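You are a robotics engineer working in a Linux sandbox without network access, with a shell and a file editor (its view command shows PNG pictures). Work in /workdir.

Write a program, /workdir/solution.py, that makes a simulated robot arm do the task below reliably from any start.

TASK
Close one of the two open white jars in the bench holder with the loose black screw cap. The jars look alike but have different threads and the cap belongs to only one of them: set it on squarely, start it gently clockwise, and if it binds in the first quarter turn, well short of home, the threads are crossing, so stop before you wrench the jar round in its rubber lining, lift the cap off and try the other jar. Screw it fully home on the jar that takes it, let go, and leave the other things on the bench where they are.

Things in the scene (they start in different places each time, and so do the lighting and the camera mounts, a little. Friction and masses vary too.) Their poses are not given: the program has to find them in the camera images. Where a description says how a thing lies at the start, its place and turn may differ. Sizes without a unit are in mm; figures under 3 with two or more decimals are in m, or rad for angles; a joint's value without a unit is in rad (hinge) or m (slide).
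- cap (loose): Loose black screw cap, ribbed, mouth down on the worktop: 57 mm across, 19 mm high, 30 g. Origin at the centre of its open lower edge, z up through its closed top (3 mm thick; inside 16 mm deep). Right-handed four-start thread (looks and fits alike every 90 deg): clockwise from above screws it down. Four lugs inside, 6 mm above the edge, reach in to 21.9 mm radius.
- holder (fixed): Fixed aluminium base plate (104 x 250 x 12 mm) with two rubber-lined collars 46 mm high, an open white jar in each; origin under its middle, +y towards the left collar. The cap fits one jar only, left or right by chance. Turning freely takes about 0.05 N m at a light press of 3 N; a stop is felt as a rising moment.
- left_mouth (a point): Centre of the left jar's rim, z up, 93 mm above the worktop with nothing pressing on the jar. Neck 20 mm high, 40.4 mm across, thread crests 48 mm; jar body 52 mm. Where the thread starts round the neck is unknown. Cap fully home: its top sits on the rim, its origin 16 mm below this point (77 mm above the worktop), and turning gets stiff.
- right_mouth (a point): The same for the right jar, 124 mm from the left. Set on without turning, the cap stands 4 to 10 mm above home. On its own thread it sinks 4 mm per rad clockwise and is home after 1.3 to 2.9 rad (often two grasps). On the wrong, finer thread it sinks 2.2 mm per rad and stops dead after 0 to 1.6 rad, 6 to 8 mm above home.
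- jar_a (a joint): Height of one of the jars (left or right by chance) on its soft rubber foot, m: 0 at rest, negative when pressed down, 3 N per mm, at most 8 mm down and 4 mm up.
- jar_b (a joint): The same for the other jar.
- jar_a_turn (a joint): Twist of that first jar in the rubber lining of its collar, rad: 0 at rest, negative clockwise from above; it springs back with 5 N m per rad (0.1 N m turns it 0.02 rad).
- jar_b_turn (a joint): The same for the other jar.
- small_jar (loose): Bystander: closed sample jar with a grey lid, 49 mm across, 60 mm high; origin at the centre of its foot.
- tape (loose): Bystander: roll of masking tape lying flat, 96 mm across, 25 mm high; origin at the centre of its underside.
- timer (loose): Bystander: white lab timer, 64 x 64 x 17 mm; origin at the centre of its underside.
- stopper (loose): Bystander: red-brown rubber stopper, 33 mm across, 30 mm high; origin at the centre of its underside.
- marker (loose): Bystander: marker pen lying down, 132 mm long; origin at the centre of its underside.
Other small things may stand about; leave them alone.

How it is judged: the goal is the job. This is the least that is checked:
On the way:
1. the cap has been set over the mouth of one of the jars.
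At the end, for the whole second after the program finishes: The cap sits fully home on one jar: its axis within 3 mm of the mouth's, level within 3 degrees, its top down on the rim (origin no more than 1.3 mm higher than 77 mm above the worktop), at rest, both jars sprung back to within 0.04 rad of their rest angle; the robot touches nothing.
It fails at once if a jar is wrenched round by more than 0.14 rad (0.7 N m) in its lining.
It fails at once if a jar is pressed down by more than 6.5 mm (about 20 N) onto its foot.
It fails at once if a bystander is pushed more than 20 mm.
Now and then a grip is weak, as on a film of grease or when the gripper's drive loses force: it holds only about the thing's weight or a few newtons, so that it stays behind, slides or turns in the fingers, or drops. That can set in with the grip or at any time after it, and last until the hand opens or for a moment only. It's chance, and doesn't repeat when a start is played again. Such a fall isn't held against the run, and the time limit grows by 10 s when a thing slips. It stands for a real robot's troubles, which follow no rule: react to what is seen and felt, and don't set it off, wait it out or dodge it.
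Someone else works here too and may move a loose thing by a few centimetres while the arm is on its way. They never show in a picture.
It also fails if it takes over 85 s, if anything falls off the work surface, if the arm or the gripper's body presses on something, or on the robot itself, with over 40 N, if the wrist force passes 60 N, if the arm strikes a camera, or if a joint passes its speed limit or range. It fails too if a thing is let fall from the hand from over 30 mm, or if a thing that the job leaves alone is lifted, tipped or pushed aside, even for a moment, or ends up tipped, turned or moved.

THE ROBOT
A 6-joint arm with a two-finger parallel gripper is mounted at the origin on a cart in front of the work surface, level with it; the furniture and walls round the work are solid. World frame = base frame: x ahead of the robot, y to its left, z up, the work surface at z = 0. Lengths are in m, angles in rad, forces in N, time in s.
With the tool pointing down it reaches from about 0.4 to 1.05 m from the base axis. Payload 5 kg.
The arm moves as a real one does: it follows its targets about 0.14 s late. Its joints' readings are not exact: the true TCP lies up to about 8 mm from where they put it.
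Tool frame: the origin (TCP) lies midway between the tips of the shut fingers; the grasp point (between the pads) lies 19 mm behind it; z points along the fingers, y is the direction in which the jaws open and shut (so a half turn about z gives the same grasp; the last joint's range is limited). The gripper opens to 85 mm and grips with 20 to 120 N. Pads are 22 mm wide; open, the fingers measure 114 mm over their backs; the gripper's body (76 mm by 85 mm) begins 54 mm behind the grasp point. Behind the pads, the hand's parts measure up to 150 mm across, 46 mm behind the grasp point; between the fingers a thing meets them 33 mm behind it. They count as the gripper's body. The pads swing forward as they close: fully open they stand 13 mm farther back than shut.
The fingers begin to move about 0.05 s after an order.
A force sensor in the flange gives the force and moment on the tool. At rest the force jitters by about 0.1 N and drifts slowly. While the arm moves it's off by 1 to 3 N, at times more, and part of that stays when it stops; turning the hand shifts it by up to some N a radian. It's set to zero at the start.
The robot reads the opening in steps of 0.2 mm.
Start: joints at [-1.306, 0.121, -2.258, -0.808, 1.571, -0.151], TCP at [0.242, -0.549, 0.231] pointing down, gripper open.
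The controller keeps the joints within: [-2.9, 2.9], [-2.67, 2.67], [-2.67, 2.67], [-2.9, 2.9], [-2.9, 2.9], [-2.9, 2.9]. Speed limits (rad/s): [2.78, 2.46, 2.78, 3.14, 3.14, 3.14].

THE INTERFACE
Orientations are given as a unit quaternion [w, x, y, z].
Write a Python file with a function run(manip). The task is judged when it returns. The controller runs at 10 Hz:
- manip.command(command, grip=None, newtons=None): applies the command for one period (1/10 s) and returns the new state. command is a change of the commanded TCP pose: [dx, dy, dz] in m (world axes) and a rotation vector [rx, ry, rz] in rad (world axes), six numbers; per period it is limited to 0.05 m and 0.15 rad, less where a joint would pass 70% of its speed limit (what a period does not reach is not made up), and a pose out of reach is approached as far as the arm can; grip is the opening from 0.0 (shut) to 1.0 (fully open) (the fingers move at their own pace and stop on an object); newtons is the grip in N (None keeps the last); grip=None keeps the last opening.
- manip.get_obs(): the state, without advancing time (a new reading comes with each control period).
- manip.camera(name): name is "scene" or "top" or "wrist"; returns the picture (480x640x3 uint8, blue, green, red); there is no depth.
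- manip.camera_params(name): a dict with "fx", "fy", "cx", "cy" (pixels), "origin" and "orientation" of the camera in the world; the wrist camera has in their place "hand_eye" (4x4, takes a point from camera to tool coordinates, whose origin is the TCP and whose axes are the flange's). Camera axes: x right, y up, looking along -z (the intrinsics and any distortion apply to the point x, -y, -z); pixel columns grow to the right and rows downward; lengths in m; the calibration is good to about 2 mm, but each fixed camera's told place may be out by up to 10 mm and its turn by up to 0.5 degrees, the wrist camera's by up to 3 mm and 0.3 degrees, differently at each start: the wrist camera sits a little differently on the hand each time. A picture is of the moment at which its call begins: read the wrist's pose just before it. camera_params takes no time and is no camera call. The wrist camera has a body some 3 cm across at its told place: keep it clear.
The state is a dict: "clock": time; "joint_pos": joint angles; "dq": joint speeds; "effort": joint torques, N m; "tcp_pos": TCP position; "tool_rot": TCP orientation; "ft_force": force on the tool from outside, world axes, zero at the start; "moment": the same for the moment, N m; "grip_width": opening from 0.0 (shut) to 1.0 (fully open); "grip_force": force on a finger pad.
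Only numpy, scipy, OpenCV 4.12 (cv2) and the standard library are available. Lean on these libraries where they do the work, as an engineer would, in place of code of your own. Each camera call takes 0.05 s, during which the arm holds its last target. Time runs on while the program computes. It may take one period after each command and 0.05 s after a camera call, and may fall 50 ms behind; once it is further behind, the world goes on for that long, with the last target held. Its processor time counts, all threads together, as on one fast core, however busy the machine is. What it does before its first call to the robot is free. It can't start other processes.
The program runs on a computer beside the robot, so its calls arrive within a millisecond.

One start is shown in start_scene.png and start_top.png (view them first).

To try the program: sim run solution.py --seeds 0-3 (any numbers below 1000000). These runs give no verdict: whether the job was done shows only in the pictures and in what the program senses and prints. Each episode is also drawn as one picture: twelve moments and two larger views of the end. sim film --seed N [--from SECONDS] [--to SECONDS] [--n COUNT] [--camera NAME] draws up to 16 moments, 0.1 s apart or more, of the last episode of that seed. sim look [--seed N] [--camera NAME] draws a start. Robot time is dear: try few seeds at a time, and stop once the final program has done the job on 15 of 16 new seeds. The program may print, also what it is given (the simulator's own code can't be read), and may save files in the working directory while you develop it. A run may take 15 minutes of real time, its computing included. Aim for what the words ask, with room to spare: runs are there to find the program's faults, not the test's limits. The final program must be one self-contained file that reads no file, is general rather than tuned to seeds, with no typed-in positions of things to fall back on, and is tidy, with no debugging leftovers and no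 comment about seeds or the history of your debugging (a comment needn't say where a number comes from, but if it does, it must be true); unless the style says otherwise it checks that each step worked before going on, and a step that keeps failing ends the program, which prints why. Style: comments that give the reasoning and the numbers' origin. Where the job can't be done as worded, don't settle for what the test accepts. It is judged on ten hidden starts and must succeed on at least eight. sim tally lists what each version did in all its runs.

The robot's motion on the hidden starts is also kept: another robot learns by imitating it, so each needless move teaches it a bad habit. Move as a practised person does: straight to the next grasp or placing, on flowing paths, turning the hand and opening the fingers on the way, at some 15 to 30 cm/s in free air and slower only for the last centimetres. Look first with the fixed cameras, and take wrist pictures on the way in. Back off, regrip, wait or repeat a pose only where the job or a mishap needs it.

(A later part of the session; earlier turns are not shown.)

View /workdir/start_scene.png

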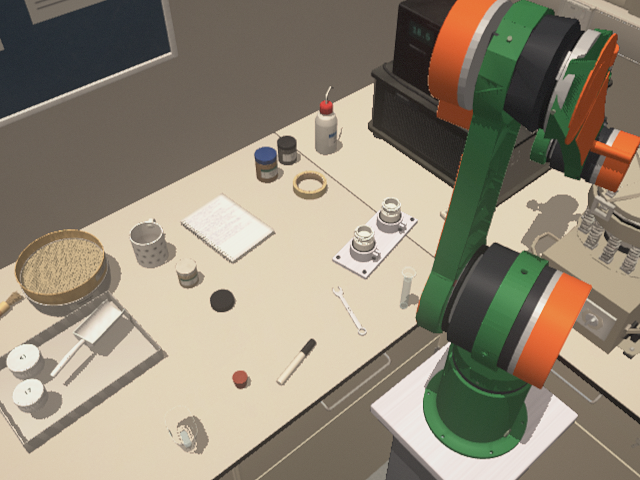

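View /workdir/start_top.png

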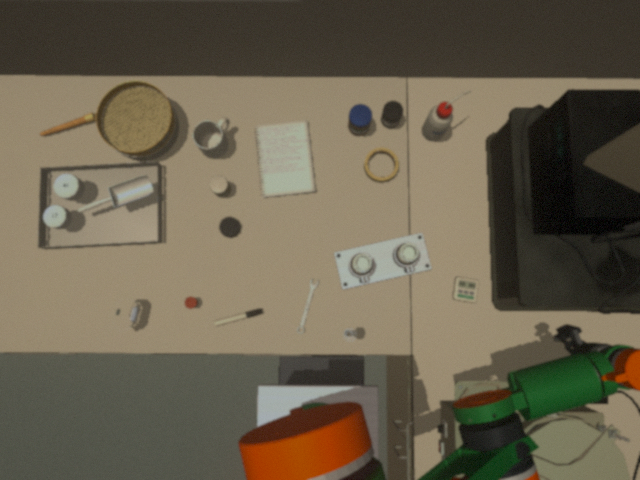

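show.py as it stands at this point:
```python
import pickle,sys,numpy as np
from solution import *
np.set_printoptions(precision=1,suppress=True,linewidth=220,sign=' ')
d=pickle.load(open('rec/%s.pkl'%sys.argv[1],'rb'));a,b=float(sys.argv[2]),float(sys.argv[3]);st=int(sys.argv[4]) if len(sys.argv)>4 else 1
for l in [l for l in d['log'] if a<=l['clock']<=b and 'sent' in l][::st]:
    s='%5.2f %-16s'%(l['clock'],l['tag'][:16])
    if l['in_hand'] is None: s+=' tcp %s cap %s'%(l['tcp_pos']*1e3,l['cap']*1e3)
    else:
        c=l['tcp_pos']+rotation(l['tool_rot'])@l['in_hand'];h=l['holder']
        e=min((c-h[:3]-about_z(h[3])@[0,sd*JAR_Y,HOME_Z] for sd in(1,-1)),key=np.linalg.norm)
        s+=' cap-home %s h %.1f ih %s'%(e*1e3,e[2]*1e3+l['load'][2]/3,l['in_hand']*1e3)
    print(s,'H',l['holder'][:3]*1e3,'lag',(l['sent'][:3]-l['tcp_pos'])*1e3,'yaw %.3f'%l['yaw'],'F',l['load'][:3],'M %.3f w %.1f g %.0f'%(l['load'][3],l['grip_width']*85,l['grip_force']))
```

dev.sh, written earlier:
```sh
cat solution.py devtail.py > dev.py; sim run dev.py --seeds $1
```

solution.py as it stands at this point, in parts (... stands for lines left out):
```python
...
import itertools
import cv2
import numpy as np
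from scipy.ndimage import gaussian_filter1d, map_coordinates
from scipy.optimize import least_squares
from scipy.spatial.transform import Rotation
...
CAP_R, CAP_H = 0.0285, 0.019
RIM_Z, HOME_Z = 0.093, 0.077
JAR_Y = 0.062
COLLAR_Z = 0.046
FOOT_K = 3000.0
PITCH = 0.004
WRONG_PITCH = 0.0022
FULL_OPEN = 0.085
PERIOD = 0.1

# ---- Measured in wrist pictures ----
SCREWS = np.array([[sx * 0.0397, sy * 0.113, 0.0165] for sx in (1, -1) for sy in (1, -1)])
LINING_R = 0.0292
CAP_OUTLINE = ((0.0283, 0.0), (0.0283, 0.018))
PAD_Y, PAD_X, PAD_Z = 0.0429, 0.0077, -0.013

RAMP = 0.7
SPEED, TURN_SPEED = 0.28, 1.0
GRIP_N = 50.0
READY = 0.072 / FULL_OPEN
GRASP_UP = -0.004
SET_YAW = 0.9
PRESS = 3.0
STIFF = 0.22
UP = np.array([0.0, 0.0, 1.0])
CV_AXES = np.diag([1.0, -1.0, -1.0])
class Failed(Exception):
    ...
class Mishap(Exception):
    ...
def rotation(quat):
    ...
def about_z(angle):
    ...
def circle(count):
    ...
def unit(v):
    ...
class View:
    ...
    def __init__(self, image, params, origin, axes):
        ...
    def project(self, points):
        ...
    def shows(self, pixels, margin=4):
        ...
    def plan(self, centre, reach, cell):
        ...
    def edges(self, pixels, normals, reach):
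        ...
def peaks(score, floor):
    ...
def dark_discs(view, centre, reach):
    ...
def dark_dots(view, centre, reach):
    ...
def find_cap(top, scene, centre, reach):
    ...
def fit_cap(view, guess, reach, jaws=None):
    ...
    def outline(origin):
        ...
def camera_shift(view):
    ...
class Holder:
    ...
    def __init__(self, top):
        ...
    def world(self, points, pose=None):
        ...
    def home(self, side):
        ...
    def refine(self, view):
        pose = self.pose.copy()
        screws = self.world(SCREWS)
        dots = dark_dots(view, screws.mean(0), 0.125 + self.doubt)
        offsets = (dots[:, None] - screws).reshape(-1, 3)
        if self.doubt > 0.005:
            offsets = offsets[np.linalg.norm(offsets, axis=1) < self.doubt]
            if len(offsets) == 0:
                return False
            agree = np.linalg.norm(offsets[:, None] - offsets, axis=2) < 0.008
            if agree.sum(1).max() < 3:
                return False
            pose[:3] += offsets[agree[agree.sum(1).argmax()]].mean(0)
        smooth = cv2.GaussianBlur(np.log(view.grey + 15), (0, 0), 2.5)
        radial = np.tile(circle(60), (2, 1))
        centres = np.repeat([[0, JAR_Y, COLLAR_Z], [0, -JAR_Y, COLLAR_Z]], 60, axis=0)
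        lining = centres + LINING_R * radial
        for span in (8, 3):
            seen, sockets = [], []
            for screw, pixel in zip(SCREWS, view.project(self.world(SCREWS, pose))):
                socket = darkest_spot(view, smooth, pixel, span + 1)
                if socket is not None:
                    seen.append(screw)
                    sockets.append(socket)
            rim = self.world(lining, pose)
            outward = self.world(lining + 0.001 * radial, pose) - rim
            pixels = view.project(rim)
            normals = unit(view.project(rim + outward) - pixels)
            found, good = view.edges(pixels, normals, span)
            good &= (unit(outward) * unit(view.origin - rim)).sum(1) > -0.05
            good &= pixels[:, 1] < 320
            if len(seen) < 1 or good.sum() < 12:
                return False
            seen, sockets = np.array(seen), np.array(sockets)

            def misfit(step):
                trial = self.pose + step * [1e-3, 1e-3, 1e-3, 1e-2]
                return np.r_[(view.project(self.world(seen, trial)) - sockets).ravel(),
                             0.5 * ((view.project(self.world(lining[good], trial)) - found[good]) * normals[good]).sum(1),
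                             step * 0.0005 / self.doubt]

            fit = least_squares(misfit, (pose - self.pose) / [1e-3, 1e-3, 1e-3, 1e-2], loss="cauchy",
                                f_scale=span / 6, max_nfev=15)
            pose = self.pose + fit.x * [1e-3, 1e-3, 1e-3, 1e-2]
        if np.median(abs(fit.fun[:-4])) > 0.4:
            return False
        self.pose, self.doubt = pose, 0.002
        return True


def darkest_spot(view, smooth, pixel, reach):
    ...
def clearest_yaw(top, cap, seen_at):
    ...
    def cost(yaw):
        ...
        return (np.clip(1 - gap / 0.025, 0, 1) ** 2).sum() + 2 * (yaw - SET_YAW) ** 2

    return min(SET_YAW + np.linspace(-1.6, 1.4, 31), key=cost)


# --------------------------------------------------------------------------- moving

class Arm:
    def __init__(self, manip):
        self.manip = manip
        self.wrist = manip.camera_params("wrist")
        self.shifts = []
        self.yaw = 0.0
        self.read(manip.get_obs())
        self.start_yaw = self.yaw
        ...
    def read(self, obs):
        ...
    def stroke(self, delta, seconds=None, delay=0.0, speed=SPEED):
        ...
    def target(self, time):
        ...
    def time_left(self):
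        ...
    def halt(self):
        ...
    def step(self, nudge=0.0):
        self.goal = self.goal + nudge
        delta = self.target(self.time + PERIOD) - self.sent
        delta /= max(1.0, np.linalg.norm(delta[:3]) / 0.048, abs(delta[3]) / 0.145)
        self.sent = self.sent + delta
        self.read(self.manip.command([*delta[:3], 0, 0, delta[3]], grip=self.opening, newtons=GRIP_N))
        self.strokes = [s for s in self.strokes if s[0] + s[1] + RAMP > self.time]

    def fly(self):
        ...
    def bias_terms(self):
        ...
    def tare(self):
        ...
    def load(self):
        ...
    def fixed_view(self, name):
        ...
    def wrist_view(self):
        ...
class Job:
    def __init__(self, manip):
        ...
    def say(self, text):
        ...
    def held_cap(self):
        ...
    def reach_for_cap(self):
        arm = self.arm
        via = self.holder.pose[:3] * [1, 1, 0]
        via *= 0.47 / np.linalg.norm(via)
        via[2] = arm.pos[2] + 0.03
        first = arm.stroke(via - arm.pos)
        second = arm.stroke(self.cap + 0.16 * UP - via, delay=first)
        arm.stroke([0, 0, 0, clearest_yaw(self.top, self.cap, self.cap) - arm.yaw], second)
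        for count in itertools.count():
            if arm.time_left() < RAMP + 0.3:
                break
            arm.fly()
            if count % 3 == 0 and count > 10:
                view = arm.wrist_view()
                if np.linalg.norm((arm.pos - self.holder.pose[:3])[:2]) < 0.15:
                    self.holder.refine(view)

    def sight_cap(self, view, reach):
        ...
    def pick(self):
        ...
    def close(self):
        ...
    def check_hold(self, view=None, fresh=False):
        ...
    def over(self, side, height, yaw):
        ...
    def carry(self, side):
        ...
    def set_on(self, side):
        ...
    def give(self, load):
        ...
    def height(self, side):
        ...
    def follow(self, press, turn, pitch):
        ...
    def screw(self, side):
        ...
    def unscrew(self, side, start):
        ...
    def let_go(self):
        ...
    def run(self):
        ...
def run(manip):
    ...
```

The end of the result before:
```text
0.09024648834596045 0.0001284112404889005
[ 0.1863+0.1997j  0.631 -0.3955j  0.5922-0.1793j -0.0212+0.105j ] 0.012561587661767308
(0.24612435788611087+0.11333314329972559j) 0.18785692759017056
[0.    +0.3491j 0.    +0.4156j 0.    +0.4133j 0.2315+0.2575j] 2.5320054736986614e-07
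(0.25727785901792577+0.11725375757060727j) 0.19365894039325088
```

```bash
cd /workdir; python3 - <<'E'
s=open('solution.py').read()
s=s.replace('''class Arm:
''','''def within_reach(pose):
    squared = ELBOW_R ** 2 - (pose[2] - ELBOW_Z) ** 2
    least = np.hypot(ELBOW_X + np.sqrt(max(squared, 0.0)), ARM_OFFSET)
    return np.r_[pose[:2] * max(1.0, least / np.linalg.norm(pose[:2])), pose[2:]]


class Arm:
''')
s=s.replace("RAMP = 0.7","ELBOW_X, ELBOW_Z, ELBOW_R, ARM_OFFSET = 0.2573, 0.1173, 0.1945, 0.0902\nRAMP = 0.7")
s=s.replace("delta = self.target(self.time + PERIOD) - self.sent\n        delta /=","delta = within_reach(self.target(self.time + PERIOD)) - self.sent\n        delta /=")
s=s.replace("via *= 0.47","via *= 0.49").replace("for span in (8, 3)","for span in (10, 3)")
open('solution.py','w').write(s)
E
sh dev.sh 0; python3 show.py 16674 3.5 60
```

```text
seed 0: ran (32.4 s)
  peaks (forces smoothed over 0.04 s; joint_speed as a share of its limit): {'wrist_N': 18.73, 'joint_speed': 0.4}
  printed:
      5.8 s  holding the cap [0.60342095 0.12261667 4.1813786 ] width 0.055198243559718974
     10.9 s  set on 6.1 mm above home
     14.2 s  stiff after 0.86 rad, 4.0 mm above home
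     20.9 s  set on 5.0 mm above home
     29.7 s  stiff after 2.51 rad, -3.6 mm above home
     31.1 s  final [-0.5223922   0.98244471 -6.30958901] shifts [[0.45, -0.18, 0.4], [0.43, -0.15, 0.31], [0.47, -0.15, 0.33], [0.43, -0.15, 0.31], [0.37, -0.15, 0.35], [0.54, -0.17, 0.32], [0.39, -0.16, 0.31], [0.37, -0.16, 0.33], [0.44, -0.15, 0.32]]
    rec/16674.pkl
seed 0 drawn, picture: /workdir/pics/film_11_0.png
1 run
 3.60 pick<run         tcp [ 429.4  168.4  124.7] cap [410.9 167.7  -7.9] H [ 473.  -110.6   -4.2] lag [ -7.5   7.  -45.7] yaw 0.863 F [ -9.9 -10.9  -2.1] M 0.131 w 84.9 g 0
 3.75 pick<run         tcp [ 424.2  176.    97.1] cap [411.3 167.2  -7.3] H [ 473.  -110.6   -4.2] lag [ -5.3  -3.2 -34.3] yaw 0.894 F [-10.  -10.6  -0.6] M 0.134 w 84.9 g 0
 3.90 pick<run         tcp [ 419.2  175.5   74. ] cap [411.6 167.2  -6.5] H [ 473.  -110.6   -4.2] lag [ -2.8  -4.8 -20.8] yaw 0.903 F [ -9.4 -10.9  -0.3] M 0.143 w 84.9 g 0
 4.05 pick<run         tcp [ 415.8  173.2   59.4] cap [411.9 167.2  -5.9] H [ 473.  -110.6   -4.2] lag [-0.1 -3.5 -9.4] yaw 0.905 F [-10.9  -9.6  -0.6] M 0.126 w 84.9 g 0
 4.20 pick<run         tcp [ 414.1  171.1   51.9] cap [412.1 167.3  -5.5] H [ 473.  -110.6   -4.2] lag [ 1.5 -2.  -2.6] yaw 0.904 F [ -9.6 -10.5  -0.4] M 0.127 w 84.9 g 0
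 4.35 pick<run         tcp [ 415.   169.7   51.1] cap [412.1 167.4  -5.5] H [ 473.  -110.6   -4.2] lag [-0.6 -1.3 -5.6] yaw 0.902 F [ -9.2 -10.6  -0.4] M 0.130 w 73.1 g 0
 4.50 pick<run         tcp [ 416.6  169.    51.9] cap [412.  167.4  -5.5] H [ 473.  -110.6   -4.2] lag [ -4.7  -1.8 -13.4] yaw 0.901 F [ -9.6 -10.2  -1. ] M 0.130 w 71.9 g 0
 4.65 pick<run         tcp [ 415.   168.    46.6] cap [412.1 167.5  -5.3] H [ 473.  -110.6   -4.2] lag [ -3.   -0.7 -18.1] yaw 0.900 F [ -9.5 -10.2   0. ] M 0.136 w 71.9 g 0
 4.80 pick<run         tcp [ 411.4  166.8   35.8] cap [412.3 167.5  -5.1] H [ 473.  -110.6   -4.2] lag [  0.7   0.5 -18.3] yaw 0.900 F [-10.3 -11.7   0.1] M 0.136 w 71.9 g 0
 4.95 pick<run         tcp [ 411.   166.7   24.5] cap [412.5 167.5  -4.8] H [ 473.  -110.6   -4.2] lag [  1.    0.6 -16.5] yaw 0.900 F [ -9.7 -10.8  -0.2] M 0.125 w 71.9 g 0
 5.05 pick<run         tcp [ 410.9  166.7   16.9] cap [412.5 167.5  -4.8] H [ 473.  -110.6   -4.2] lag [  1.1   0.7 -13.4] yaw 0.900 F [ -9.7 -10.9  -0.2] M 0.128 w 71.9 g 0
 5.15 pick<run         tcp [ 411.   166.7   10. ] cap [412.5 167.5  -4.8] H [ 473.  -110.6   -4.2] lag [ 1.1  0.7 -9.6] yaw 0.900 F [-11.3 -11.2  -0.6] M 0.139 w 71.9 g 0
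 5.25 pick<run         tcp [ 410.4  166.6    3.2] cap [412.5 167.5  -4.8] H [ 473.  -110.6   -4.2] lag [ 1.7  0.8 -4.4] yaw 0.900 F [ -9.9 -12.   -0.1] M 0.135 w 71.9 g 0
 5.35 pick<run         tcp [410.2 166.5  -0.7] cap [412.5 167.5  -4.8] H [ 473.  -110.6   -4.2] lag [ 1.9  0.8 -0.8] yaw 0.900 F [ -9.8 -10.   -0.1] M 0.137 w 71.9 g 0
 5.45 close<pick       tcp [411.2 166.7  -1.1] cap [412.5 167.5  -4.8] H [ 473.  -110.6   -4.2] lag [ 0.8  0.6 -0.4] yaw 0.900 F [-10.  -10.7   0.1] M 0.133 w 71.9 g 0
 5.55 close<pick       tcp [412.2 166.9  -0.5] cap [412.5 167.5  -4.8] H [ 473.  -110.6   -4.2] lag [-0.2  0.4 -1. ] yaw 0.900 F [ -9.7 -10.6   0.1] M 0.135 w 66.3 g 0
 5.65 close<pick       tcp [ 412.8  167.     0.1] cap [412.5 167.5  -4.8] H [ 473.  -110.6   -4.2] lag [-0.8  0.3 -1.6] yaw 0.900 F [-15.2 -11.2  19. ] M 0.136 w 55.2 g 49
 5.80 carry<run        cap-home [-94.7 227.  -76.7] h -75.6 ih [ 0.6  0.1  4.2] H [ 473.  -110.6   -4.2] lag [-0.9  0.3  0.2] yaw 0.900 F [-10.5 -10.9   3.3] M 0.140 w 55.2 g 52
 5.90 carry<run        cap-home [-94.7 227.  -76.8] h -74.3 ih [ 0.6  0.1  4.2] H [ 473.  -110.6   -4.2] lag [-0.9  0.3  6.3] yaw 0.900 F [ -8.3 -10.6   7.4] M 0.126 w 55.2 g 52
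 6.00 carry<run        cap-home [-94.7 227.  -76.5] h -76.8 ih [ 0.6  0.1  4.2] H [ 473.  -110.6   -4.2] lag [-0.9  0.3 15.9] yaw 0.900 F [ -9.  -10.4  -0.9] M 0.123 w 55.2 g 53
 6.10 carry<run        cap-home [-95.5 226.8 -73.4] h -73.9 ih [ 0.6  0.1  4.2] H [ 473.  -110.6   -4.2] lag [-0.1  0.4 26.8] yaw 0.900 F [-9.5 -9.5 -1.6] M 0.127 w 55.2 g 53
 6.20 carry<run        cap-home [-96.5 226.6 -65.2] h -65.5 ih [ 0.6  0.1  4.2] H [ 473.  -110.6   -4.2] lag [  3.7   1.8  35. ] yaw 0.900 F [ -9.5 -10.8  -0.9] M 0.128 w 55.2 g 53
 6.30 carry<run        cap-home [-96.6 226.6 -52.6] h -52.9 ih [ 0.6  0.1  4.2] H [ 473.  -110.6   -4.2] lag [  9.    3.5  38.8] yaw 0.900 F [-11.2 -11.3  -0.9] M 0.131 w 55.2 g 53
 6.45 carry<run        cap-home [-92.2 227.8 -28.1] h -28.6 ih [ 0.8  0.2  4.1] H [ 473.  -110.6   -4.2] lag [12.2 -2.2 38.4] yaw 0.900 F [-10.6 -10.8  -1.8] M 0.140 w 55.2 g 53
 6.60 carry<run        cap-home [-83.7 228.5  -3.9] h -3.9 ih [ 0.6  0.1  4.2] H [ 473.  -110.6   -4.2] lag [ 11.  -17.9  31.1] yaw 0.900 F [-11.  -10.9   0.2] M 0.132 w 55.2 g 53
 6.75 carry<run        cap-home [-76.5 221.4  18. ] h 18.1 ih [ 0.6  0.2  4.2] H [ 473.  -110.6   -4.2] lag [ 11.9 -35.1  17.2] yaw 0.902 F [-7.9 -9.5  0.4] M 0.129 w 55.2 g 53
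 6.90 carry<run        cap-home [-67.4 204.1  35.5] h 35.8 ih [ 0.5  0.1  4.4] H [ 473.  -110.6   -4.2] lag [ 10.9 -51.1   0.3] yaw 0.902 F [-8.7 -9.4  0.9] M 0.121 w 55.2 g 53
 7.05 carry<run        cap-home [-59.4 176.9  41.2] h 41.1 ih [ 0.5  0.2  4.5] H [ 473.  -110.6   -4.2] lag [ 11.7 -63.6  -5.4] yaw 0.901 F [-10.2  -9.1  -0.2] M 0.130 w 55.2 g 53
 7.20 carry<run        cap-home [-53.1 141.7  39. ] h 39.4 ih [ 0.6  0.1  4.4] H [ 473.  -110.6   -4.2] lag [ 21.4 -66.3  -3.2] yaw 0.901 F [-9.4 -8.7  1.2] M 0.128 w 55.2 g 53
 7.35 carry<run        cap-home [-44.4 105.6  38.1] h 37.7 ih [ 0.6  0.1  4.3] H [ 474.  -113.9   -4.7] lag [ 25.4 -58.7  -1.8] yaw 0.899 F [-10.6 -10.5  -1.3] M 0.126 w 55.2 g 53
 7.50 carry<run        cap-home [-28.   67.8  37.3] h 37.0 ih [ 0.6  0.1  4.3] H [ 474.1 -112.9   -3. ] lag [ 18.9 -45.6  -2.7] yaw 0.897 F [-10.2  -9.   -0.8] M 0.132 w 55.2 g 53
 7.65 carry<run        cap-home [-15.8  38.   36.7] h 36.3 ih [ 0.6  0.2  4.3] H [ 473.6 -112.2   -2.7] lag [ 12.8 -31.2  -3.7] yaw 0.897 F [ -9.3 -10.1  -1.3] M 0.127 w 55.2 g 53
 7.80 carry<run        cap-home [-7.1 17.2 36.1] h 36.1 ih [ 0.7  0.2  4.2] H [ 473.8 -112.3   -2.4] lag [  6.8 -16.9  -5.8] yaw 0.897 F [-10.4 -10.4  -0.1] M 0.127 w 55.2 g 53
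 7.95 carry<run        cap-home [-2.1  5.1 33.2] h 33.2 ih [ 0.7  0.1  4.2] H [ 474.  -112.4   -2.1] lag [ 1.8 -5.4 -6.2] yaw 0.899 F [-9.5 -9.7  0.2] M 0.122 w 55.2 g 53
 8.10 carry<run        cap-home [-0.9  0.6 29. ] h 28.7 ih [ 0.6  0.1  4.3] H [ 474.1 -112.4   -1.9] lag [ 0.6 -0.8 -5. ] yaw 0.900 F [-9.4 -9.9 -0.8] M 0.127 w 55.2 g 53
 8.25 carry<run        cap-home [-1.1  0.3 25.7] h 25.7 ih [ 0.6  0.1  4.3] H [ 474.1 -112.4   -1.8] lag [ 0.8 -0.4 -4.3] yaw 0.901 F [-10.1 -10.3  -0.2] M 0.141 w 55.2 g 53
 8.40 carry<run        cap-home [-0.6  0.1 23.7] h 23.8 ih [ 0.6  0.1  4.3] H [ 474.1 -112.4   -1.9] lag [ 0.3 -0.2 -3.2] yaw 0.901 F [-10.4 -11.3   0.5] M 0.135 w 55.2 g 53
 8.55 carry<run        cap-home [-0.4 -0.1 21.4] h 21.4 ih [ 0.7  0.1  4.2] H [ 474.2 -112.4   -1.9] lag [ 0.3  0.1 -0.8] yaw 0.901 F [ -9.5 -10.3  -0.2] M 0.126 w 55.2 g 53
 8.70 set_on<run       cap-home [-0.4 -0.2 20.8] h 20.6 ih [ 0.7  0.1  4.2] H [ 474.2 -112.4   -1.9] lag [ 0.4  0.3  0.2] yaw 0.901 F [ -9.8 -10.9  -0.6] M 0.133 w 55.2 g 53
 8.80 set_on<run       cap-home [-0.3 -0.3 20.9] h 20.7 ih [ 0.7  0.1  4.2] H [ 474.2 -112.4   -1.9] lag [ 0.4  0.5  0.2] yaw 0.900 F [ -9.7 -10.5  -0.4] M 0.136 w 55.2 g 53
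 8.90 set_on<run       cap-home [ 0.  -0.4 21.3] h 21.1 ih [ 0.7  0.1  4.2] H [ 474.2 -112.4   -1.9] lag [ 0.1  0.6 -1.2] yaw 0.900 F [-0.1  0.1 -0.4] M -0.001 w 55.2 g 53
 9.00 set_on<run       cap-home [ 0.3 -0.5 21.7] h 21.7 ih [ 0.7  0.1  4.2] H [ 474.2 -112.4   -1.9] lag [-0.3  0.8 -2.6] yaw 0.900 F [-0.2 -0.2  0.2] M -0.001 w 55.2 g 53
 9.10 set_on<run       cap-home [ 0.5 -0.5 21.7] h 21.6 ih [ 0.7  0.1  4.2] H [ 474.2 -112.4   -1.9] lag [-0.6  1.  -3.6] yaw 0.900 F [-0.5 -0.1 -0.1] M 0.002 w 55.2 g 53
 9.20 set_on<run       cap-home [ 0.7 -0.6 21. ] h 21.0 ih [ 0.7  0.1  4.2] H [ 474.2 -112.4   -1.9] lag [-0.8  1.1 -3.9] yaw 0.900 F [-0.  -0.5  0.1] M -0.000 w 55.2 g 53
 9.30 set_on<run       cap-home [ 0.2 -0.4 19.2] h 19.3 ih [ 0.7  0.1  4.2] H [ 474.2 -112.4   -1.9] lag [-0.5  1.1 -3.2] yaw 0.899 F [ 0.1 -0.2  0.1] M -0.003 w 55.2 g 53
 9.40 set_on<run       cap-home [-0.1 -0.2 17.7] h 17.6 ih [ 0.7  0.1  4.2] H [ 474.2 -112.4   -1.9] lag [-0.1  0.9 -2.6] yaw 0.899 F [ 0.1  0.1 -0. ] M -0.002 w 55.2 g 53
 9.50 set_on<run       cap-home [-0.2  0.1 16.6] h 16.4 ih [ 0.7  0.1  4.2] H [ 474.2 -112.4   -1.9] lag [-0.   0.6 -2.6] yaw 0.900 F [ 0.1  0.  -0.5] M -0.006 w 55.2 g 53
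 9.60 set_on<run       cap-home [-0.2  0.2 15.8] h 15.9 ih [ 0.7  0.1  4.2] H [ 474.2 -112.4   -1.9] lag [-0.   0.4 -2.8] yaw 0.900 F [ 0.4 -0.4  0.3] M 0.006 w 55.2 g 53
 9.70 set_on<run       cap-home [-0.2  0.3 14.9] h 14.8 ih [ 0.7  0.1  4.2] H [ 474.2 -112.4   -1.9] lag [ 0.1  0.3 -2.8] yaw 0.900 F [ 0.1 -0.6 -0.1] M 0.001 w 55.2 g 53
 9.80 set_on<run       cap-home [-0.2  0.3 13.8] h 13.8 ih [ 0.7  0.1  4.2] H [ 474.2 -112.4   -1.9] lag [ 0.1  0.2 -2.8] yaw 0.900 F [ 0.2 -0.4 -0. ] M 0.005 w 55.2 g 53
 9.90 set_on<run       cap-home [-0.1  0.3 12.8] h 12.9 ih [ 0.7  0.1  4.2] H [ 474.2 -112.4   -1.9] lag [-0.   0.2 -2.8] yaw 0.900 F [-0.1 -0.2  0.3] M 0.003 w 55.2 g 53
10.00 set_on<run       cap-home [  0.    0.2  11.8] h 11.9 ih [ 0.7  0.1  4.2] H [ 474.2 -112.4   -1.9] lag [-0.1  0.2 -2.8] yaw 0.900 F [-0.  -0.5  0.2] M 0.011 w 55.2 g 53
10.10 set_on<run       cap-home [  0.    0.2  10.8] h 11.0 ih [ 0.7  0.1  4.2] H [ 474.2 -112.4   -1.9] lag [-0.1  0.1 -2.8] yaw 0.900 F [ 0.2  0.   0.6] M 0.000 w 55.2 g 53
10.20 set_on<run       cap-home [ 0.1  0.2  9.9] h 10.0 ih [ 0.7  0.1  4.2] H [ 474.2 -112.4   -1.9] lag [-0.2  0.1 -2.8] yaw 0.900 F [-0.  -0.2  0.3] M -0.001 w 55.2 g 53
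10.30 set_on<run       cap-home [ 0.1  0.2  8.9] h 9.3 ih [ 0.7  0.1  4.2] H [ 474.2 -112.4   -1.9] lag [-0.2  0.1 -2.9] yaw 0.900 F [ 0.2 -1.4  1.3] M -0.002 w 55.2 g 53
10.40 set_on<run       cap-home [ 0.1  0.2  7.9] h 8.4 ih [ 0.7  0.1  4.2] H [ 474.2 -112.4   -1.9] lag [-0.3  0.  -2.9] yaw 0.900 F [ 0.  -1.4  1.4] M -0.010 w 55.2 g 53
10.50 follow<set_on    cap-home [ 0.2  0.2  7. ] h 8.0 ih [ 0.7  0.1  4.2] H [ 474.2 -112.4   -1.9] lag [-0.3  0.1 -0.8] yaw 0.900 F [ 0.3 -1.5  2.9] M -0.016 w 55.2 g 53
10.60 follow<set_on    cap-home [-0.   0.1  5.9] h 6.3 ih [ 0.7  0.1  4.2] H [ 474.2 -112.4   -1.9] lag [-0.1  0.1 -0.3] yaw 0.900 F [ 0.8 -2.7  1.1] M -0.007 w 55.2 g 53
10.70 follow<set_on    cap-home [-0.2  0.   5.7] h 5.9 ih [ 0.7  0.1  4.2] H [ 474.2 -112.4   -1.9] lag [ 0.   0.2 -0.5] yaw 0.900 F [ 1.1 -2.3  0.8] M -0.010 w 55.2 g 53
10.80 follow<set_on    cap-home [-0.  -0.1  6. ] h 6.0 ih [ 0.7  0.1  4.2] H [ 474.2 -112.4   -1.9] lag [-0.1  0.3 -1. ] yaw 0.900 F [-0.  -1.8  0.1] M -0.013 w 55.2 g 53
10.90 follow<screw     cap-home [ 0.  -0.1  6. ] h 6.1 ih [ 0.7  0.1  4.2] H [ 474.2 -112.4   -1.9] lag [-0.1  0.4 -1.2] yaw 0.900 F [ 0.2 -1.5  0. ] M -0.011 w 55.2 g 53
11.00 follow<screw     cap-home [ 0.2 -0.2  6.1] h 5.9 ih [ 0.7  0.1  4.2] H [ 474.2 -112.4   -1.9] lag [-0.3  0.4 -1.6] yaw 0.899 F [ 0.1 -1.3 -0.6] M -0.012 w 55.2 g 53
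11.10 follow<screw     cap-home [ 0.1 -0.2  5.8] h 5.7 ih [ 0.7  0.1  4.2] H [ 474.2 -112.4   -1.9] lag [-0.3  0.4 -1.6] yaw 0.876 F [ 0.1 -2.3 -0.4] M 0.009 w 55.2 g 53
11.20 follow<screw     cap-home [-0.  -0.2  5.3] h 5.1 ih [ 0.7  0.1  4.2] H [ 474.2 -112.4   -1.9] lag [-0.1  0.4 -1.7] yaw 0.848 F [-0.3 -0.9 -0.7] M -0.004 w 55.2 g 53
11.30 follow<screw     cap-home [-0.1 -0.2  4.8] h 5.1 ih [ 0.7  0.1  4.2] H [ 474.2 -112.4   -1.9] lag [-0.   0.4 -1.5] yaw 0.819 F [-0.4 -1.7  0.9] M 0.014 w 55.2 g 53
11.40 follow<screw     cap-home [ 0.  -0.2  4.4] h 4.9 ih [ 0.7  0.1  4.2] H [ 474.2 -112.4   -1.9] lag [-0.2  0.4 -1.4] yaw 0.789 F [ 0.1 -1.1  1.4] M 0.008 w 55.2 g 53
11.50 follow<screw     cap-home [ 0.1 -0.2  4. ] h 4.4 ih [ 0.7  0.1  4.2] H [ 474.2 -112.4   -1.9] lag [-0.2  0.4 -1.3] yaw 0.759 F [-0.1 -0.8  1.3] M 0.018 w 55.2 g 53
11.60 follow<screw     cap-home [ 0.1 -0.3  3.7] h 4.8 ih [ 0.7  0.1  4.2] H [ 474.2 -112.4   -1.9] lag [-0.2  0.5 -1. ] yaw 0.729 F [-0.3 -0.5  3.4] M 0.018 w 55.2 g 53
11.70 follow<screw     cap-home [ 0.1 -0.3  3.4] h 4.7 ih [ 0.7  0.1  4.2] H [ 474.2 -112.4   -1.9] lag [-0.2  0.5 -0.8] yaw 0.699 F [ 0.  -1.1  3.8] M 0.013 w 55.2 g 53
11.80 follow<screw     cap-home [ 0.1 -0.3  3.2] h 4.6 ih [ 0.7  0.1  4.2] H [ 474.2 -112.4   -1.9] lag [-0.2  0.5 -0.7] yaw 0.668 F [ 0.6 -0.6  4.1] M 0.016 w 55.2 g 53
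11.90 follow<screw     cap-home [ 0.1 -0.3  3.2] h 4.4 ih [ 0.7  0.1  4.2] H [ 474.2 -112.4   -1.9] lag [-0.2  0.5 -0.8] yaw 0.638 F [ 1.2 -1.1  3.6] M 0.016 w 55.2 g 53
12.00 follow<screw     cap-home [ 0.1 -0.3  3.2] h 4.2 ih [ 0.7  0.1  4.2] H [ 474.2 -112.4   -1.9] lag [-0.3  0.5 -1. ] yaw 0.608 F [ 0.6 -1.1  2.9] M 0.024 w 55.2 g 53
12.10 follow<screw     cap-home [ 0.1 -0.4  3.2] h 4.3 ih [ 0.7  0.1  4.2] H [ 474.2 -112.4   -1.9] lag [-0.3  0.6 -0.9] yaw 0.578 F [ 0.4 -0.7  3.3] M 0.007 w 55.2 g 53
12.20 follow<screw     cap-home [ 0.1 -0.4  3. ] h 4.4 ih [ 0.7  0.1  4.2] H [ 474.2 -112.4   -1.9] lag [-0.2  0.6 -0.7] yaw 0.548 F [ 0.7 -0.6  4.1] M 0.012 w 55.2 g 53
12.30 follow<screw     cap-home [ 0.1 -0.4  2.9] h 4.1 ih [ 0.7  0.1  4.2] H [ 474.2 -112.4   -1.9] lag [-0.2  0.6 -0.7] yaw 0.518 F [-0.   0.3  3.8] M 0.019 w 55.2 g 53
12.40 follow<screw     cap-home [ 0.1 -0.4  2.8] h 4.1 ih [ 0.7  0.1  4.2] H [ 474.2 -112.4   -1.9] lag [-0.2  0.6 -0.7] yaw 0.488 F [-0.4  0.3  3.7] M 0.022 w 55.2 g 53
12.50 follow<screw     cap-home [ 0.1 -0.4  2.9] h 4.1 ih [ 0.7  0.1  4.2] H [ 474.2 -112.4   -1.9] lag [-0.2  0.6 -0.7] yaw 0.458 F [ 1.1  0.7  3.8] M 0.009 w 55.2 g 53
12.60 follow<screw     cap-home [ 0.1 -0.4  2.8] h 4.1 ih [ 0.7  0.1  4.2] H [ 474.2 -112.4   -1.9] lag [-0.2  0.6 -0.6] yaw 0.428 F [ 1.   0.9  3.9] M 0.009 w 55.2 g 53
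12.70 follow<screw     cap-home [ 0.1 -0.4  2.7] h 3.9 ih [ 0.7  0.1  4.2] H [ 474.2 -112.4   -1.9] lag [-0.2  0.6 -0.6] yaw 0.398 F [ 0.5 -0.1  3.6] M 0.006 w 55.2 g 53
12.80 follow<screw     cap-home [ 0.1 -0.5  2.7] h 3.9 ih [ 0.7  0.1  4.2] H [ 474.2 -112.4   -1.9] lag [-0.2  0.7 -0.7] yaw 0.368 F [ 0.8  1.   3.4] M 0.003 w 55.2 g 53
12.90 follow<screw     cap-home [ 0.1 -0.5  2.7] h 3.8 ih [ 0.7  0.1  4.2] H [ 474.2 -112.4   -1.9] lag [-0.2  0.7 -0.8] yaw 0.338 F [ 0.5  0.1  3.1] M 0.014 w 55.2 g 53
13.00 follow<screw     cap-home [ 0.1 -0.5  2.7] h 3.9 ih [ 0.7  0.1  4.2] H [ 474.2 -112.4   -1.9] lag [-0.2  0.7 -0.7] yaw 0.308 F [ 1.  -0.3  3.5] M 0.003 w 55.2 g 53
13.10 follow<screw     cap-home [ 0.1 -0.5  2.6] h 3.6 ih [ 0.7  0.1  4.2] H [ 474.2 -112.4   -1.9] lag [-0.2  0.7 -0.7] yaw 0.278 F [ 1.   0.9  3.1] M 0.006 w 55.2 g 53
< truncated lines 96-181 >
... g 53
22.30 follow<screw     cap-home [ 0.3 -0.4  3.1] h 3.7 ih [ 0.6  0.2  4.4] H [ 474.  -112.5   -1.4] lag [-0.2  0.6 -1.3] yaw 0.518 F [-0.8  0.9  1.8] M 0.010 w 55.2 g 53
22.40 follow<screw     cap-home [ 0.3 -0.4  2.8] h 3.6 ih [ 0.6  0.2  4.4] H [ 474.  -112.5   -1.4] lag [-0.2  0.6 -1.1] yaw 0.488 F [-1.4  1.1  2.4] M 0.014 w 55.2 g 53
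22.50 follow<screw     cap-home [ 0.2 -0.4  2.4] h 3.5 ih [ 0.6  0.2  4.4] H [ 474.  -112.5   -1.4] lag [-0.   0.5 -0.9] yaw 0.458 F [-0.9  0.4  3.2] M 0.009 w 55.2 g 53
22.60 follow<screw     cap-home [ 0.2 -0.4  2.2] h 3.4 ih [ 0.6  0.2  4.4] H [ 474.  -112.5   -1.4] lag [ 0.   0.5 -0.8] yaw 0.428 F [-1.5  0.5  3.5] M 0.014 w 55.2 g 53
22.70 follow<screw     cap-home [ 0.2 -0.4  2.1] h 3.1 ih [ 0.6  0.2  4.4] H [ 474.  -112.5   -1.4] lag [ 0.   0.5 -0.9] yaw 0.398 F [-0.6  0.6  2.9] M 0.012 w 55.2 g 53
22.80 follow<screw     cap-home [ 0.2 -0.4  2. ] h 3.0 ih [ 0.6  0.2  4.4] H [ 474.  -112.5   -1.4] lag [ 0.   0.6 -1. ] yaw 0.368 F [-0.6  1.3  2.9] M 0.008 w 55.2 g 53
22.90 follow<screw     cap-home [ 0.1 -0.4  1.9] h 3.1 ih [ 0.6  0.2  4.4] H [ 474.  -112.5   -1.4] lag [ 0.   0.6 -0.8] yaw 0.338 F [-0.7  1.3  3.6] M 0.010 w 55.2 g 53
23.00 follow<screw     cap-home [ 0.1 -0.4  1.7] h 3.1 ih [ 0.6  0.2  4.4] H [ 474.  -112.5   -1.4] lag [ 0.1  0.5 -0.6] yaw 0.308 F [-1.1 -0.2  4.2] M 0.013 w 55.2 g 53
23.10 follow<screw     cap-home [ 0.  -0.4  1.5] h 2.9 ih [ 0.6  0.2  4.4] H [ 474.  -112.5   -1.4] lag [ 0.1  0.5 -0.6] yaw 0.278 F [-0.7  0.6  4.1] M 0.016 w 55.2 g 53
23.20 follow<screw     cap-home [ 0.  -0.4  1.5] h 2.6 ih [ 0.6  0.2  4.4] H [ 474.  -112.5   -1.4] lag [ 0.1  0.5 -0.7] yaw 0.248 F [-2.1  1.4  3.3] M 0.026 w 55.2 g 53
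23.30 follow<screw     cap-home [ 0.  -0.4  1.5] h 2.6 ih [ 0.6  0.2  4.4] H [ 474.  -112.5   -1.4] lag [ 0.1  0.6 -0.8] yaw 0.218 F [-1.5  1.3  3.4] M 0.018 w 55.2 g 53
23.40 follow<screw     cap-home [ 0.  -0.4  1.4] h 2.4 ih [ 0.6  0.2  4.4] H [ 474.  -112.5   -1.4] lag [ 0.1  0.6 -0.8] yaw 0.188 F [-1.7  0.9  3.2] M 0.017 w 55.2 g 53
23.50 follow<screw     cap-home [-0.1 -0.4  1.2] h 2.2 ih [ 0.6  0.2  4.4] H [ 474.  -112.5   -1.4] lag [ 0.2  0.6 -0.8] yaw 0.158 F [-1.9  1.7  3.1] M 0.020 w 55.2 g 53
23.60 follow<screw     cap-home [-0.1 -0.4  1.1] h 2.1 ih [ 0.6  0.2  4.4] H [ 474.  -112.5   -1.4] lag [ 0.2  0.6 -0.8] yaw 0.128 F [-1.2  0.4  3. ] M 0.021 w 55.2 g 53
23.70 follow<screw     cap-home [-0.  -0.3  0.9] h 2.2 ih [ 0.6  0.2  4.4] H [ 474.  -112.5   -1.4] lag [ 0.1  0.5 -0.6] yaw 0.098 F [-3.2  0.6  3.9] M 0.027 w 55.2 g 53
23.80 follow<screw     cap-home [-0.1 -0.3  0.7] h 1.8 ih [ 0.6  0.2  4.4] H [ 474.  -112.5   -1.4] lag [ 0.1  0.4 -0.6] yaw 0.068 F [-1.6  1.1  3.3] M 0.024 w 55.2 g 53
23.90 follow<screw     cap-home [-0.1 -0.2  0.6] h 1.6 ih [ 0.6  0.2  4.4] H [ 474.  -112.5   -1.4] lag [ 0.2  0.4 -0.7] yaw 0.038 F [-1.7  1.2  3. ] M 0.017 w 55.2 g 53
24.00 follow<screw     cap-home [-0.  -0.2  0.6] h 1.6 ih [ 0.6  0.2  4.4] H [ 474.  -112.5   -1.4] lag [ 0.1  0.4 -0.9] yaw 0.008 F [-2.6  0.9  2.8] M 0.018 w 55.2 g 53
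24.10 follow<screw     cap-home [-0.  -0.2  0.5] h 1.5 ih [ 0.6  0.2  4.4] H [ 474.  -112.5   -1.4] lag [ 0.1  0.4 -0.8] yaw -0.022 F [-1.8  1.4  3. ] M 0.016 w 55.2 g 53
24.20 follow<screw     cap-home [-0.1 -0.1  0.2] h 1.5 ih [ 0.6  0.2  4.4] H [ 474.  -112.5   -1.4] lag [ 0.1  0.4 -0.6] yaw -0.052 F [-1.5  0.9  3.9] M 0.014 w 55.2 g 53
24.30 follow<screw     cap-home [-0.1 -0.1  0.1] h 1.3 ih [ 0.6  0.2  4.4] H [ 474.  -112.5   -1.4] lag [ 0.2  0.3 -0.5] yaw -0.082 F [-1.2  0.8  3.6] M 0.018 w 55.2 g 53
24.40 follow<screw     cap-home [-0.1 -0.1  0. ] h 1.3 ih [ 0.6  0.2  4.4] H [ 474.  -112.5   -1.4] lag [ 0.2  0.3 -0.5] yaw -0.112 F [-1.8  1.1  3.9] M 0.021 w 55.2 g 53
24.50 follow<screw     cap-home [-0.1 -0.1  0. ] h 1.1 ih [ 0.6  0.2  4.4] H [ 474.  -112.5   -1.4] lag [ 0.1  0.3 -0.6] yaw -0.142 F [-2.8  1.4  3.1] M 0.035 w 55.2 g 53
24.60 follow<screw     cap-home [-0.1 -0.1 -0.1] h 1.3 ih [ 0.6  0.2  4.4] H [ 474.  -112.5   -1.4] lag [ 0.1  0.3 -0.5] yaw -0.172 F [-2.3  2.4  3.9] M 0.035 w 55.2 g 53
24.70 follow<screw     cap-home [-0.2 -0.1 -0.1] h 0.9 ih [ 0.6  0.2  4.4] H [ 474.  -112.5   -1.4] lag [ 0.1  0.3 -0.6] yaw -0.202 F [-3.5  2.3  3.1] M 0.040 w 55.2 g 53
24.80 follow<screw     cap-home [-0.2 -0.  -0.2] h 0.9 ih [ 0.6  0.2  4.4] H [ 474.  -112.5   -1.4] lag [ 0.1  0.3 -0.6] yaw -0.232 F [-3.3  2.7  3.3] M 0.036 w 55.2 g 53
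24.90 follow<screw     cap-home [-0.2 -0.  -0.2] h 0.7 ih [ 0.6  0.2  4.4] H [ 474.  -112.5   -1.4] lag [-0.   0.4 -0.7] yaw -0.262 F [-3.4  2.4  2.8] M 0.028 w 55.2 g 53
25.00 follow<screw     cap-home [-0.2 -0.  -0.4] h 0.5 ih [ 0.6  0.2  4.4] H [ 474.  -112.5   -1.4] lag [-0.   0.4 -0.8] yaw -0.292 F [-2.9  1.8  2.6] M 0.024 w 55.2 g 53
25.10 follow<screw     cap-home [-0.2  0.  -0.5] h 0.3 ih [ 0.6  0.2  4.4] H [ 474.  -112.5   -1.4] lag [-0.   0.4 -0.8] yaw -0.322 F [-3.1  2.6  2.4] M 0.032 w 55.2 g 53
25.20 follow<screw     cap-home [-0.2  0.  -0.6] h 0.3 ih [ 0.6  0.2  4.4] H [ 474.  -112.5   -1.4] lag [-0.1  0.4 -0.8] yaw -0.352 F [-2.9  2.5  2.9] M 0.028 w 55.2 g 53
25.30 follow<screw     cap-home [-0.2  0.  -0.8] h 0.3 ih [ 0.6  0.2  4.4] H [ 474.  -112.5   -1.4] lag [-0.1  0.4 -0.6] yaw -0.382 F [-3.   2.4  3.3] M 0.026 w 55.2 g 53
25.40 follow<screw     cap-home [-0.3  0.1 -0.9] h 0.2 ih [ 0.6  0.2  4.4] H [ 474.  -112.5   -1.4] lag [-0.1  0.4 -0.6] yaw -0.412 F [-2.1  2.4  3.4] M 0.021 w 55.2 g 53
25.50 follow<screw     cap-home [-0.3  0.1 -1. ] h 0.2 ih [ 0.6  0.2  4.4] H [ 474.  -112.5   -1.4] lag [-0.1  0.4 -0.6] yaw -0.442 F [-2.3  2.7  3.4] M 0.026 w 55.2 g 53
25.60 follow<screw     cap-home [-0.2  0.1 -1. ] h -0.1 ih [ 0.6  0.2  4.4] H [ 474.  -112.5   -1.4] lag [-0.1  0.4 -0.8] yaw -0.472 F [-1.9  2.1  2.6] M 0.023 w 55.2 g 53
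25.70 follow<screw     cap-home [-0.2  0.1 -1. ] h 0.1 ih [ 0.6  0.2  4.4] H [ 474.  -112.5   -1.4] lag [-0.2  0.5 -0.6] yaw -0.502 F [-3.   2.5  3.6] M 0.032 w 55.2 g 53
25.80 follow<screw     cap-home [-0.3  0.1 -1.1] h -0.2 ih [ 0.6  0.2  4.4] H [ 474.  -112.5   -1.4] lag [-0.2  0.5 -0.7] yaw -0.532 F [-3.1  3.   2.8] M 0.039 w 55.2 g 53
25.90 follow<screw     cap-home [-0.3  0.2 -1.3] h -0.5 ih [ 0.6  0.2  4.4] H [ 474.  -112.5   -1.4] lag [-0.2  0.5 -0.8] yaw -0.562 F [-2.7  3.3  2.3] M 0.034 w 55.2 g 53
26.00 follow<screw     cap-home [-0.3  0.2 -1.3] h -0.2 ih [ 0.6  0.2  4.4] H [ 474.  -112.5   -1.4] lag [-0.2  0.5 -0.7] yaw -0.592 F [-2.9  3.5  3.3] M 0.036 w 55.2 g 53
26.10 follow<screw     cap-home [-0.3  0.2 -1.4] h -0.2 ih [ 0.6  0.2  4.4] H [ 474.  -112.5   -1.4] lag [-0.3  0.5 -0.6] yaw -0.622 F [-2.4  3.3  3.5] M 0.036 w 55.2 g 53
26.20 follow<screw     cap-home [-0.4  0.3 -1.6] h -1.0 ih [ 0.6  0.2  4.4] H [ 474.  -112.5   -1.4] lag [-0.2  0.5 -0.8] yaw -0.652 F [-3.1  2.7  1.8] M 0.032 w 55.2 g 53
26.30 follow<screw     cap-home [-0.3  0.3 -1.5] h -1.1 ih [ 0.6  0.2  4.4] H [ 474.  -112.5   -1.4] lag [-0.3  0.5 -1.2] yaw -0.682 F [-2.5  3.8  1.2] M 0.033 w 55.2 g 53
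26.40 follow<screw     cap-home [-0.3  0.3 -1.6] h -0.9 ih [ 0.6  0.2  4.4] H [ 474.  -112.5   -1.4] lag [-0.4  0.6 -1.1] yaw -0.711 F [-2.8  3.2  2.2] M 0.028 w 55.2 g 53
26.50 follow<screw     cap-home [-0.4  0.4 -2. ] h -0.9 ih [ 0.6  0.2  4.4] H [ 474.  -112.5   -1.4] lag [-0.3  0.5 -0.8] yaw -0.741 F [-2.7  3.7  3.3] M 0.040 w 55.2 g 53
26.60 follow<screw     cap-home [-0.5  0.5 -2.3] h -1.2 ih [ 0.6  0.2  4.4] H [ 474.  -112.5   -1.4] lag [-0.2  0.5 -0.6] yaw -0.772 F [-2.5  3.1  3.4] M 0.029 w 55.2 g 53
26.70 follow<screw     cap-home [-0.5  0.5 -2.3] h -1.4 ih [ 0.6  0.2  4.4] H [ 474.  -112.5   -1.4] lag [-0.3  0.5 -0.9] yaw -0.802 F [-2.4  3.9  2.5] M 0.034 w 55.2 g 53
26.80 follow<screw     cap-home [-0.4  0.4 -2.2] h -1.3 ih [ 0.6  0.2  4.4] H [ 474.  -112.5   -1.4] lag [-0.4  0.6 -0.9] yaw -0.831 F [-2.2  3.3  2.7] M 0.036 w 55.2 g 53
26.90 follow<screw     cap-home [-0.4  0.5 -2.4] h -1.6 ih [ 0.6  0.2  4.4] H [ 474.  -112.5   -1.4] lag [-0.4  0.6 -1. ] yaw -0.861 F [-2.5  3.4  2.4] M 0.032 w 55.2 g 53
27.00 follow<screw     cap-home [-0.5  0.6 -2.6] h -1.5 ih [ 0.6  0.2  4.4] H [ 474.  -112.5   -1.4] lag [-0.4  0.6 -0.8] yaw -0.891 F [-2.6  3.6  3.3] M 0.037 w 55.2 g 53
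27.10 follow<screw     cap-home [-0.5  0.6 -2.7] h -1.9 ih [ 0.6  0.2  4.4] H [ 474.  -112.5   -1.4] lag [-0.4  0.6 -0.9] yaw -0.921 F [-0.8  3.7  2.4] M 0.027 w 55.2 g 53
27.20 follow<screw     cap-home [-0.5  0.6 -2.7] h -1.8 ih [ 0.6  0.2  4.4] H [ 474.  -112.5   -1.4] lag [-0.4  0.6 -0.9] yaw -0.951 F [-2.4  3.7  2.9] M 0.050 w 55.2 g 53
27.30 follow<screw     cap-home [-0.5  0.7 -2.8] h -2.3 ih [ 0.6  0.2  4.4] H [ 474.  -112.5   -1.4] lag [-0.4  0.6 -1.2] yaw -0.981 F [-1.   3.6  1.5] M 0.038 w 55.2 g 53
27.40 follow<screw     cap-home [-0.5  0.7 -3. ] h -2.0 ih [ 0.6  0.2  4.4] H [ 474.  -112.5   -1.4] lag [-0.4  0.6 -1. ] yaw -1.011 F [-1.1  3.9  3. ] M 0.044 w 55.2 g 53
27.50 follow<screw     cap-home [-0.5  0.8 -3.2] h -1.9 ih [ 0.6  0.2  4.4] H [ 474.  -112.5   -1.4] lag [-0.4  0.6 -0.8] yaw -1.041 F [-1.2  4.5  3.7] M 0.042 w 55.2 g 53
27.60 follow<screw     cap-home [-0.6  0.9 -3.4] h -2.3 ih [ 0.6  0.2  4.4] H [ 474.  -112.5   -1.4] lag [-0.3  0.6 -0.7] yaw -1.071 F [-1.4  4.1  3.5] M 0.038 w 55.2 g 53
27.70 follow<screw     cap-home [-0.6  0.9 -3.5] h -2.6 ih [ 0.6  0.2  4.4] H [ 474.  -112.5   -1.4] lag [-0.3  0.6 -0.9] yaw -1.101 F [-1.2  3.5  2.6] M 0.035 w 55.2 g 53
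27.80 follow<screw     cap-home [-0.6  0.9 -3.4] h -2.4 ih [ 0.6  0.2  4.4] H [ 474.  -112.5   -1.4] lag [-0.4  0.6 -1. ] yaw -1.131 F [-1.4  3.7  2.8] M 0.030 w 55.2 g 53
27.90 follow<screw     cap-home [-0.6  1.  -3.5] h -2.6 ih [ 0.6  0.2  4.4] H [ 474.  -112.5   -1.4] lag [-0.4  0.6 -1. ] yaw -1.161 F [-0.9  3.4  2.6] M 0.031 w 55.2 g 53
28.00 follow<screw     cap-home [-0.7  1.  -3.7] h -2.7 ih [ 0.6  0.2  4.4] H [ 474.  -112.5   -1.4] lag [-0.3  0.5 -0.8] yaw -1.191 F [-1.2  3.2  3.1] M 0.030 w 55.2 g 53
28.10 follow<screw     cap-home [-0.7  1.1 -3.8] h -2.7 ih [ 0.6  0.2  4.4] H [ 474.  -112.5   -1.4] lag [-0.3  0.5 -0.8] yaw -1.221 F [-0.4  3.1  3.3] M 0.026 w 55.2 g 53
28.20 follow<screw     cap-home [-0.7  1.1 -3.9] h -3.2 ih [ 0.6  0.2  4.4] H [ 474.  -112.5   -1.4] lag [-0.3  0.5 -1. ] yaw -1.252 F [-1.4  3.   2.1] M 0.030 w 55.2 g 53
28.30 follow<screw     cap-home [-0.7  1.2 -4. ] h -3.0 ih [ 0.6  0.2  4.4] H [ 474.  -112.5   -1.4] lag [-0.3  0.5 -1. ] yaw -1.282 F [-1.3  3.4  2.9] M 0.031 w 55.2 g 53
28.40 follow<screw     cap-home [-0.8  1.2 -4.2] h -3.0 ih [ 0.6  0.2  4.4] H [ 474.  -112.5   -1.4] lag [-0.3  0.5 -0.8] yaw -1.312 F [-0.7  3.   3.4] M 0.033 w 55.2 g 53
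28.50 follow<screw     cap-home [-0.8  1.3 -4.4] h -3.3 ih [ 0.6  0.2  4.4] H [ 474.  -112.5   -1.4] lag [-0.2  0.5 -0.8] yaw -1.342 F [-0.7  2.3  3.2] M 0.036 w 55.2 g 53
28.60 follow<screw     cap-home [-0.9  1.3 -4.5] h -3.6 ih [ 0.6  0.2  4.4] H [ 474.  -112.5   -1.4] lag [-0.2  0.4 -1. ] yaw -1.371 F [ 0.2  2.9  2.5] M 0.043 w 55.2 g 53
28.70 follow<screw     cap-home [-0.8  1.3 -4.5] h -3.2 ih [ 0.6  0.2  4.4] H [ 474.  -112.5   -1.4] lag [-0.2  0.5 -0.8] yaw -1.401 F [ 0.1  3.5  3.8] M 0.060 w 55.2 g 53
28.80 follow<screw     cap-home [-0.9  1.4 -4.6] h -3.3 ih [ 0.6  0.2  4.4] H [ 474.  -112.5   -1.4] lag [-0.2  0.4 -0.6] yaw -1.431 F [-0.   3.1  4. ] M 0.058 w 55.2 g 53
28.90 follow<screw     cap-home [-0.9  1.5 -4.8] h -3.3 ih [ 0.6  0.2  4.4] H [ 474.  -112.5   -1.4] lag [-0.1  0.4 -0.4] yaw -1.461 F [-0.2  2.3  4.4] M 0.059 w 55.2 g 53
29.00 follow<screw     cap-home [-1.   1.5 -4.8] h -3.2 ih [ 0.6  0.2  4.4] H [ 474.  -112.5   -1.4] lag [-0.1  0.4 -0.4] yaw -1.491 F [ 0.8  2.4  4.6] M 0.076 w 55.2 g 53
29.10 follow<screw     cap-home [-1.   1.5 -4.8] h -3.4 ih [ 0.6  0.2  4.4] H [ 474.  -112.5   -1.4] lag [-0.1  0.3 -0.4] yaw -1.521 F [ 0.7  2.4  4.3] M 0.089 w 55.2 g 53
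29.20 follow<screw     cap-home [-1.   1.6 -4.8] h -3.5 ih [ 0.6  0.2  4.4] H [ 474.  -112.5   -1.4] lag [-0.1  0.3 -0.4] yaw -1.551 F [ 0.1  2.   3.9] M 0.138 w 55.2 g 53
29.30 follow<screw     cap-home [-1.   1.6 -4.8] h -3.5 ih [ 0.6  0.2  4.4] H [ 474.  -112.5   -1.4] lag [-0.1  0.3 -0.4] yaw -1.581 F [-0.4  2.8  4. ] M 0.211 w 55.2 g 53
29.40 follow<screw     cap-home [-1.   1.6 -4.8] h -3.5 ih [ 0.6  0.2  4.4] H [ 474.  -112.5   -1.4] lag [-0.1  0.3 -0.3] yaw -1.611 F [-0.8  3.3  3.8] M 0.268 w 55.2 g 53
29.50 follow<screw     cap-home [-1.   1.7 -4.8] h -3.5 ih [ 0.6  0.2  4.4] H [ 474.  -112.5   -1.4] lag [-0.1  0.4 -0.2] yaw -1.632 F [-0.5  4.   3.8] M 0.289 w 55.2 g 53
29.65 let_go<run       cap-home [-1.1  1.7 -4.6] h -3.5 ih [ 0.6  0.2  4.1] H [ 474.  -112.5   -1.4] lag [-0.   0.3 -0.1] yaw -1.606 F [-0.1  3.7  3.2] M 0.153 w 55.2 g 53
29.75 let_go<run       cap-home [-1.   1.6 -4.4] h -4.5 ih [ 0.6  0.2  4.1] H [ 474.  -112.5   -1.4] lag [-0.1  0.3 -0.3] yaw -1.594 F [-0.5  1.  -0.2] M 0.012 w 60.9 g 0
29.85 let_go<run       cap-home [-1.   1.6 -4.2] h -4.3 ih [ 0.6  0.2  4.1] H [ 474.  -112.5   -1.4] lag [-0.2  0.4 -0.5] yaw -1.592 F [-0.2  1.1 -0.3] M 0.011 w 74.8 g 0
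29.95 let_go<run       cap-home [-0.9  1.6 -4.1] h -4.2 ih [ 0.6  0.2  4.1] H [ 474.  -112.5   -1.4] lag [-0.2  0.4  0.9] yaw -1.592 F [-0.7  1.  -0.2] M 0.010 w 84.9 g 0
30.05 let_go<run       cap-home [-1.   1.6 -4.2] h -4.2 ih [ 0.6  0.2  4.1] H [ 474.  -112.5   -1.4] lag [-0.1  0.4  5.2] yaw -1.591 F [-0.4  1.  -0.1] M 0.005 w 84.9 g 0
30.15 let_go<run       cap-home [-1.2  1.7 -3.8] h -3.7 ih [ 0.6  0.2  4.1] H [ 474.  -112.5   -1.4] lag [  0.    0.3  11.9] yaw -1.591 F [-0.8  0.8  0.2] M 0.008 w 84.9 g 0
30.25 let_go<run       cap-home [-1.5  1.9 -1.2] h -1.5 ih [ 0.6  0.2  4.1] H [ 474.  -112.5   -1.4] lag [  0.4   0.1  19.1] yaw -1.591 F [-0.8  1.  -0.8] M 0.001 w 84.9 g 0
30.35 let_go<run       cap-home [-1.8  2.1  4.9] h 4.3 ih [ 0.6  0.2  4.1] H [ 474.  -112.5   -1.4] lag [ 0.7 -0.1 22.9] yaw -1.591 F [ 0.1  0.8 -1.9] M 0.011 w 84.9 g 0
30.45 let_go<run       cap-home [-1.5  1.9 14.5] h 14.2 ih [ 0.6  0.2  4.1] H [ 474.  -112.5   -1.4] lag [  0.4   0.1  23.3] yaw -1.591 F [-0.8  0.6 -1. ] M 0.004 w 84.9 g 0
30.55 let_go<run       cap-home [-0.7  1.5 25.8] h 25.8 ih [ 0.6  0.2  4.1] H [ 474.  -112.5   -1.4] lag [-0.4  0.5 22. ] yaw -1.591 F [-0.7 -0.2 -0.1] M 0.001 w 84.9 g 0
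30.65 let_go<run       cap-home [-0.2  1.1 36.9] h 36.8 ih [ 0.6  0.2  4.1] H [ 474.  -112.5   -1.4] lag [-0.9  0.8 19.5] yaw -1.591 F [-1.5  0.5 -0.5] M 0.006 w 84.9 g 0
30.75 let_go<run       cap-home [-0.3  1.2 47.1] h 47.2 ih [ 0.6  0.2  4.1] H [ 474.  -112.5   -1.4] lag [-0.8  0.8 15. ] yaw -1.591 F [-2.3  1.5  0.2] M 0.000 w 84.9 g 0
30.85 let_go<run       cap-home [-0.6  1.4 56.3] h 56.3 ih [ 0.6  0.2  4.1] H [ 474.  -112.5   -1.4] lag [-0.5  0.6  8.7] yaw -1.591 F [-0.5  1.2  0.2] M 0.003 w 84.9 g 0
30.95 let_go<run       cap-home [-0.8  1.5 63.5] h 63.9 ih [ 0.6  0.2  4.1] H [ 474.  -112.5   -1.4] lag [-0.3  0.5  1.8] yaw -1.591 F [-1.3  0.6  1.2] M 0.009 w 84.9 g 0
```

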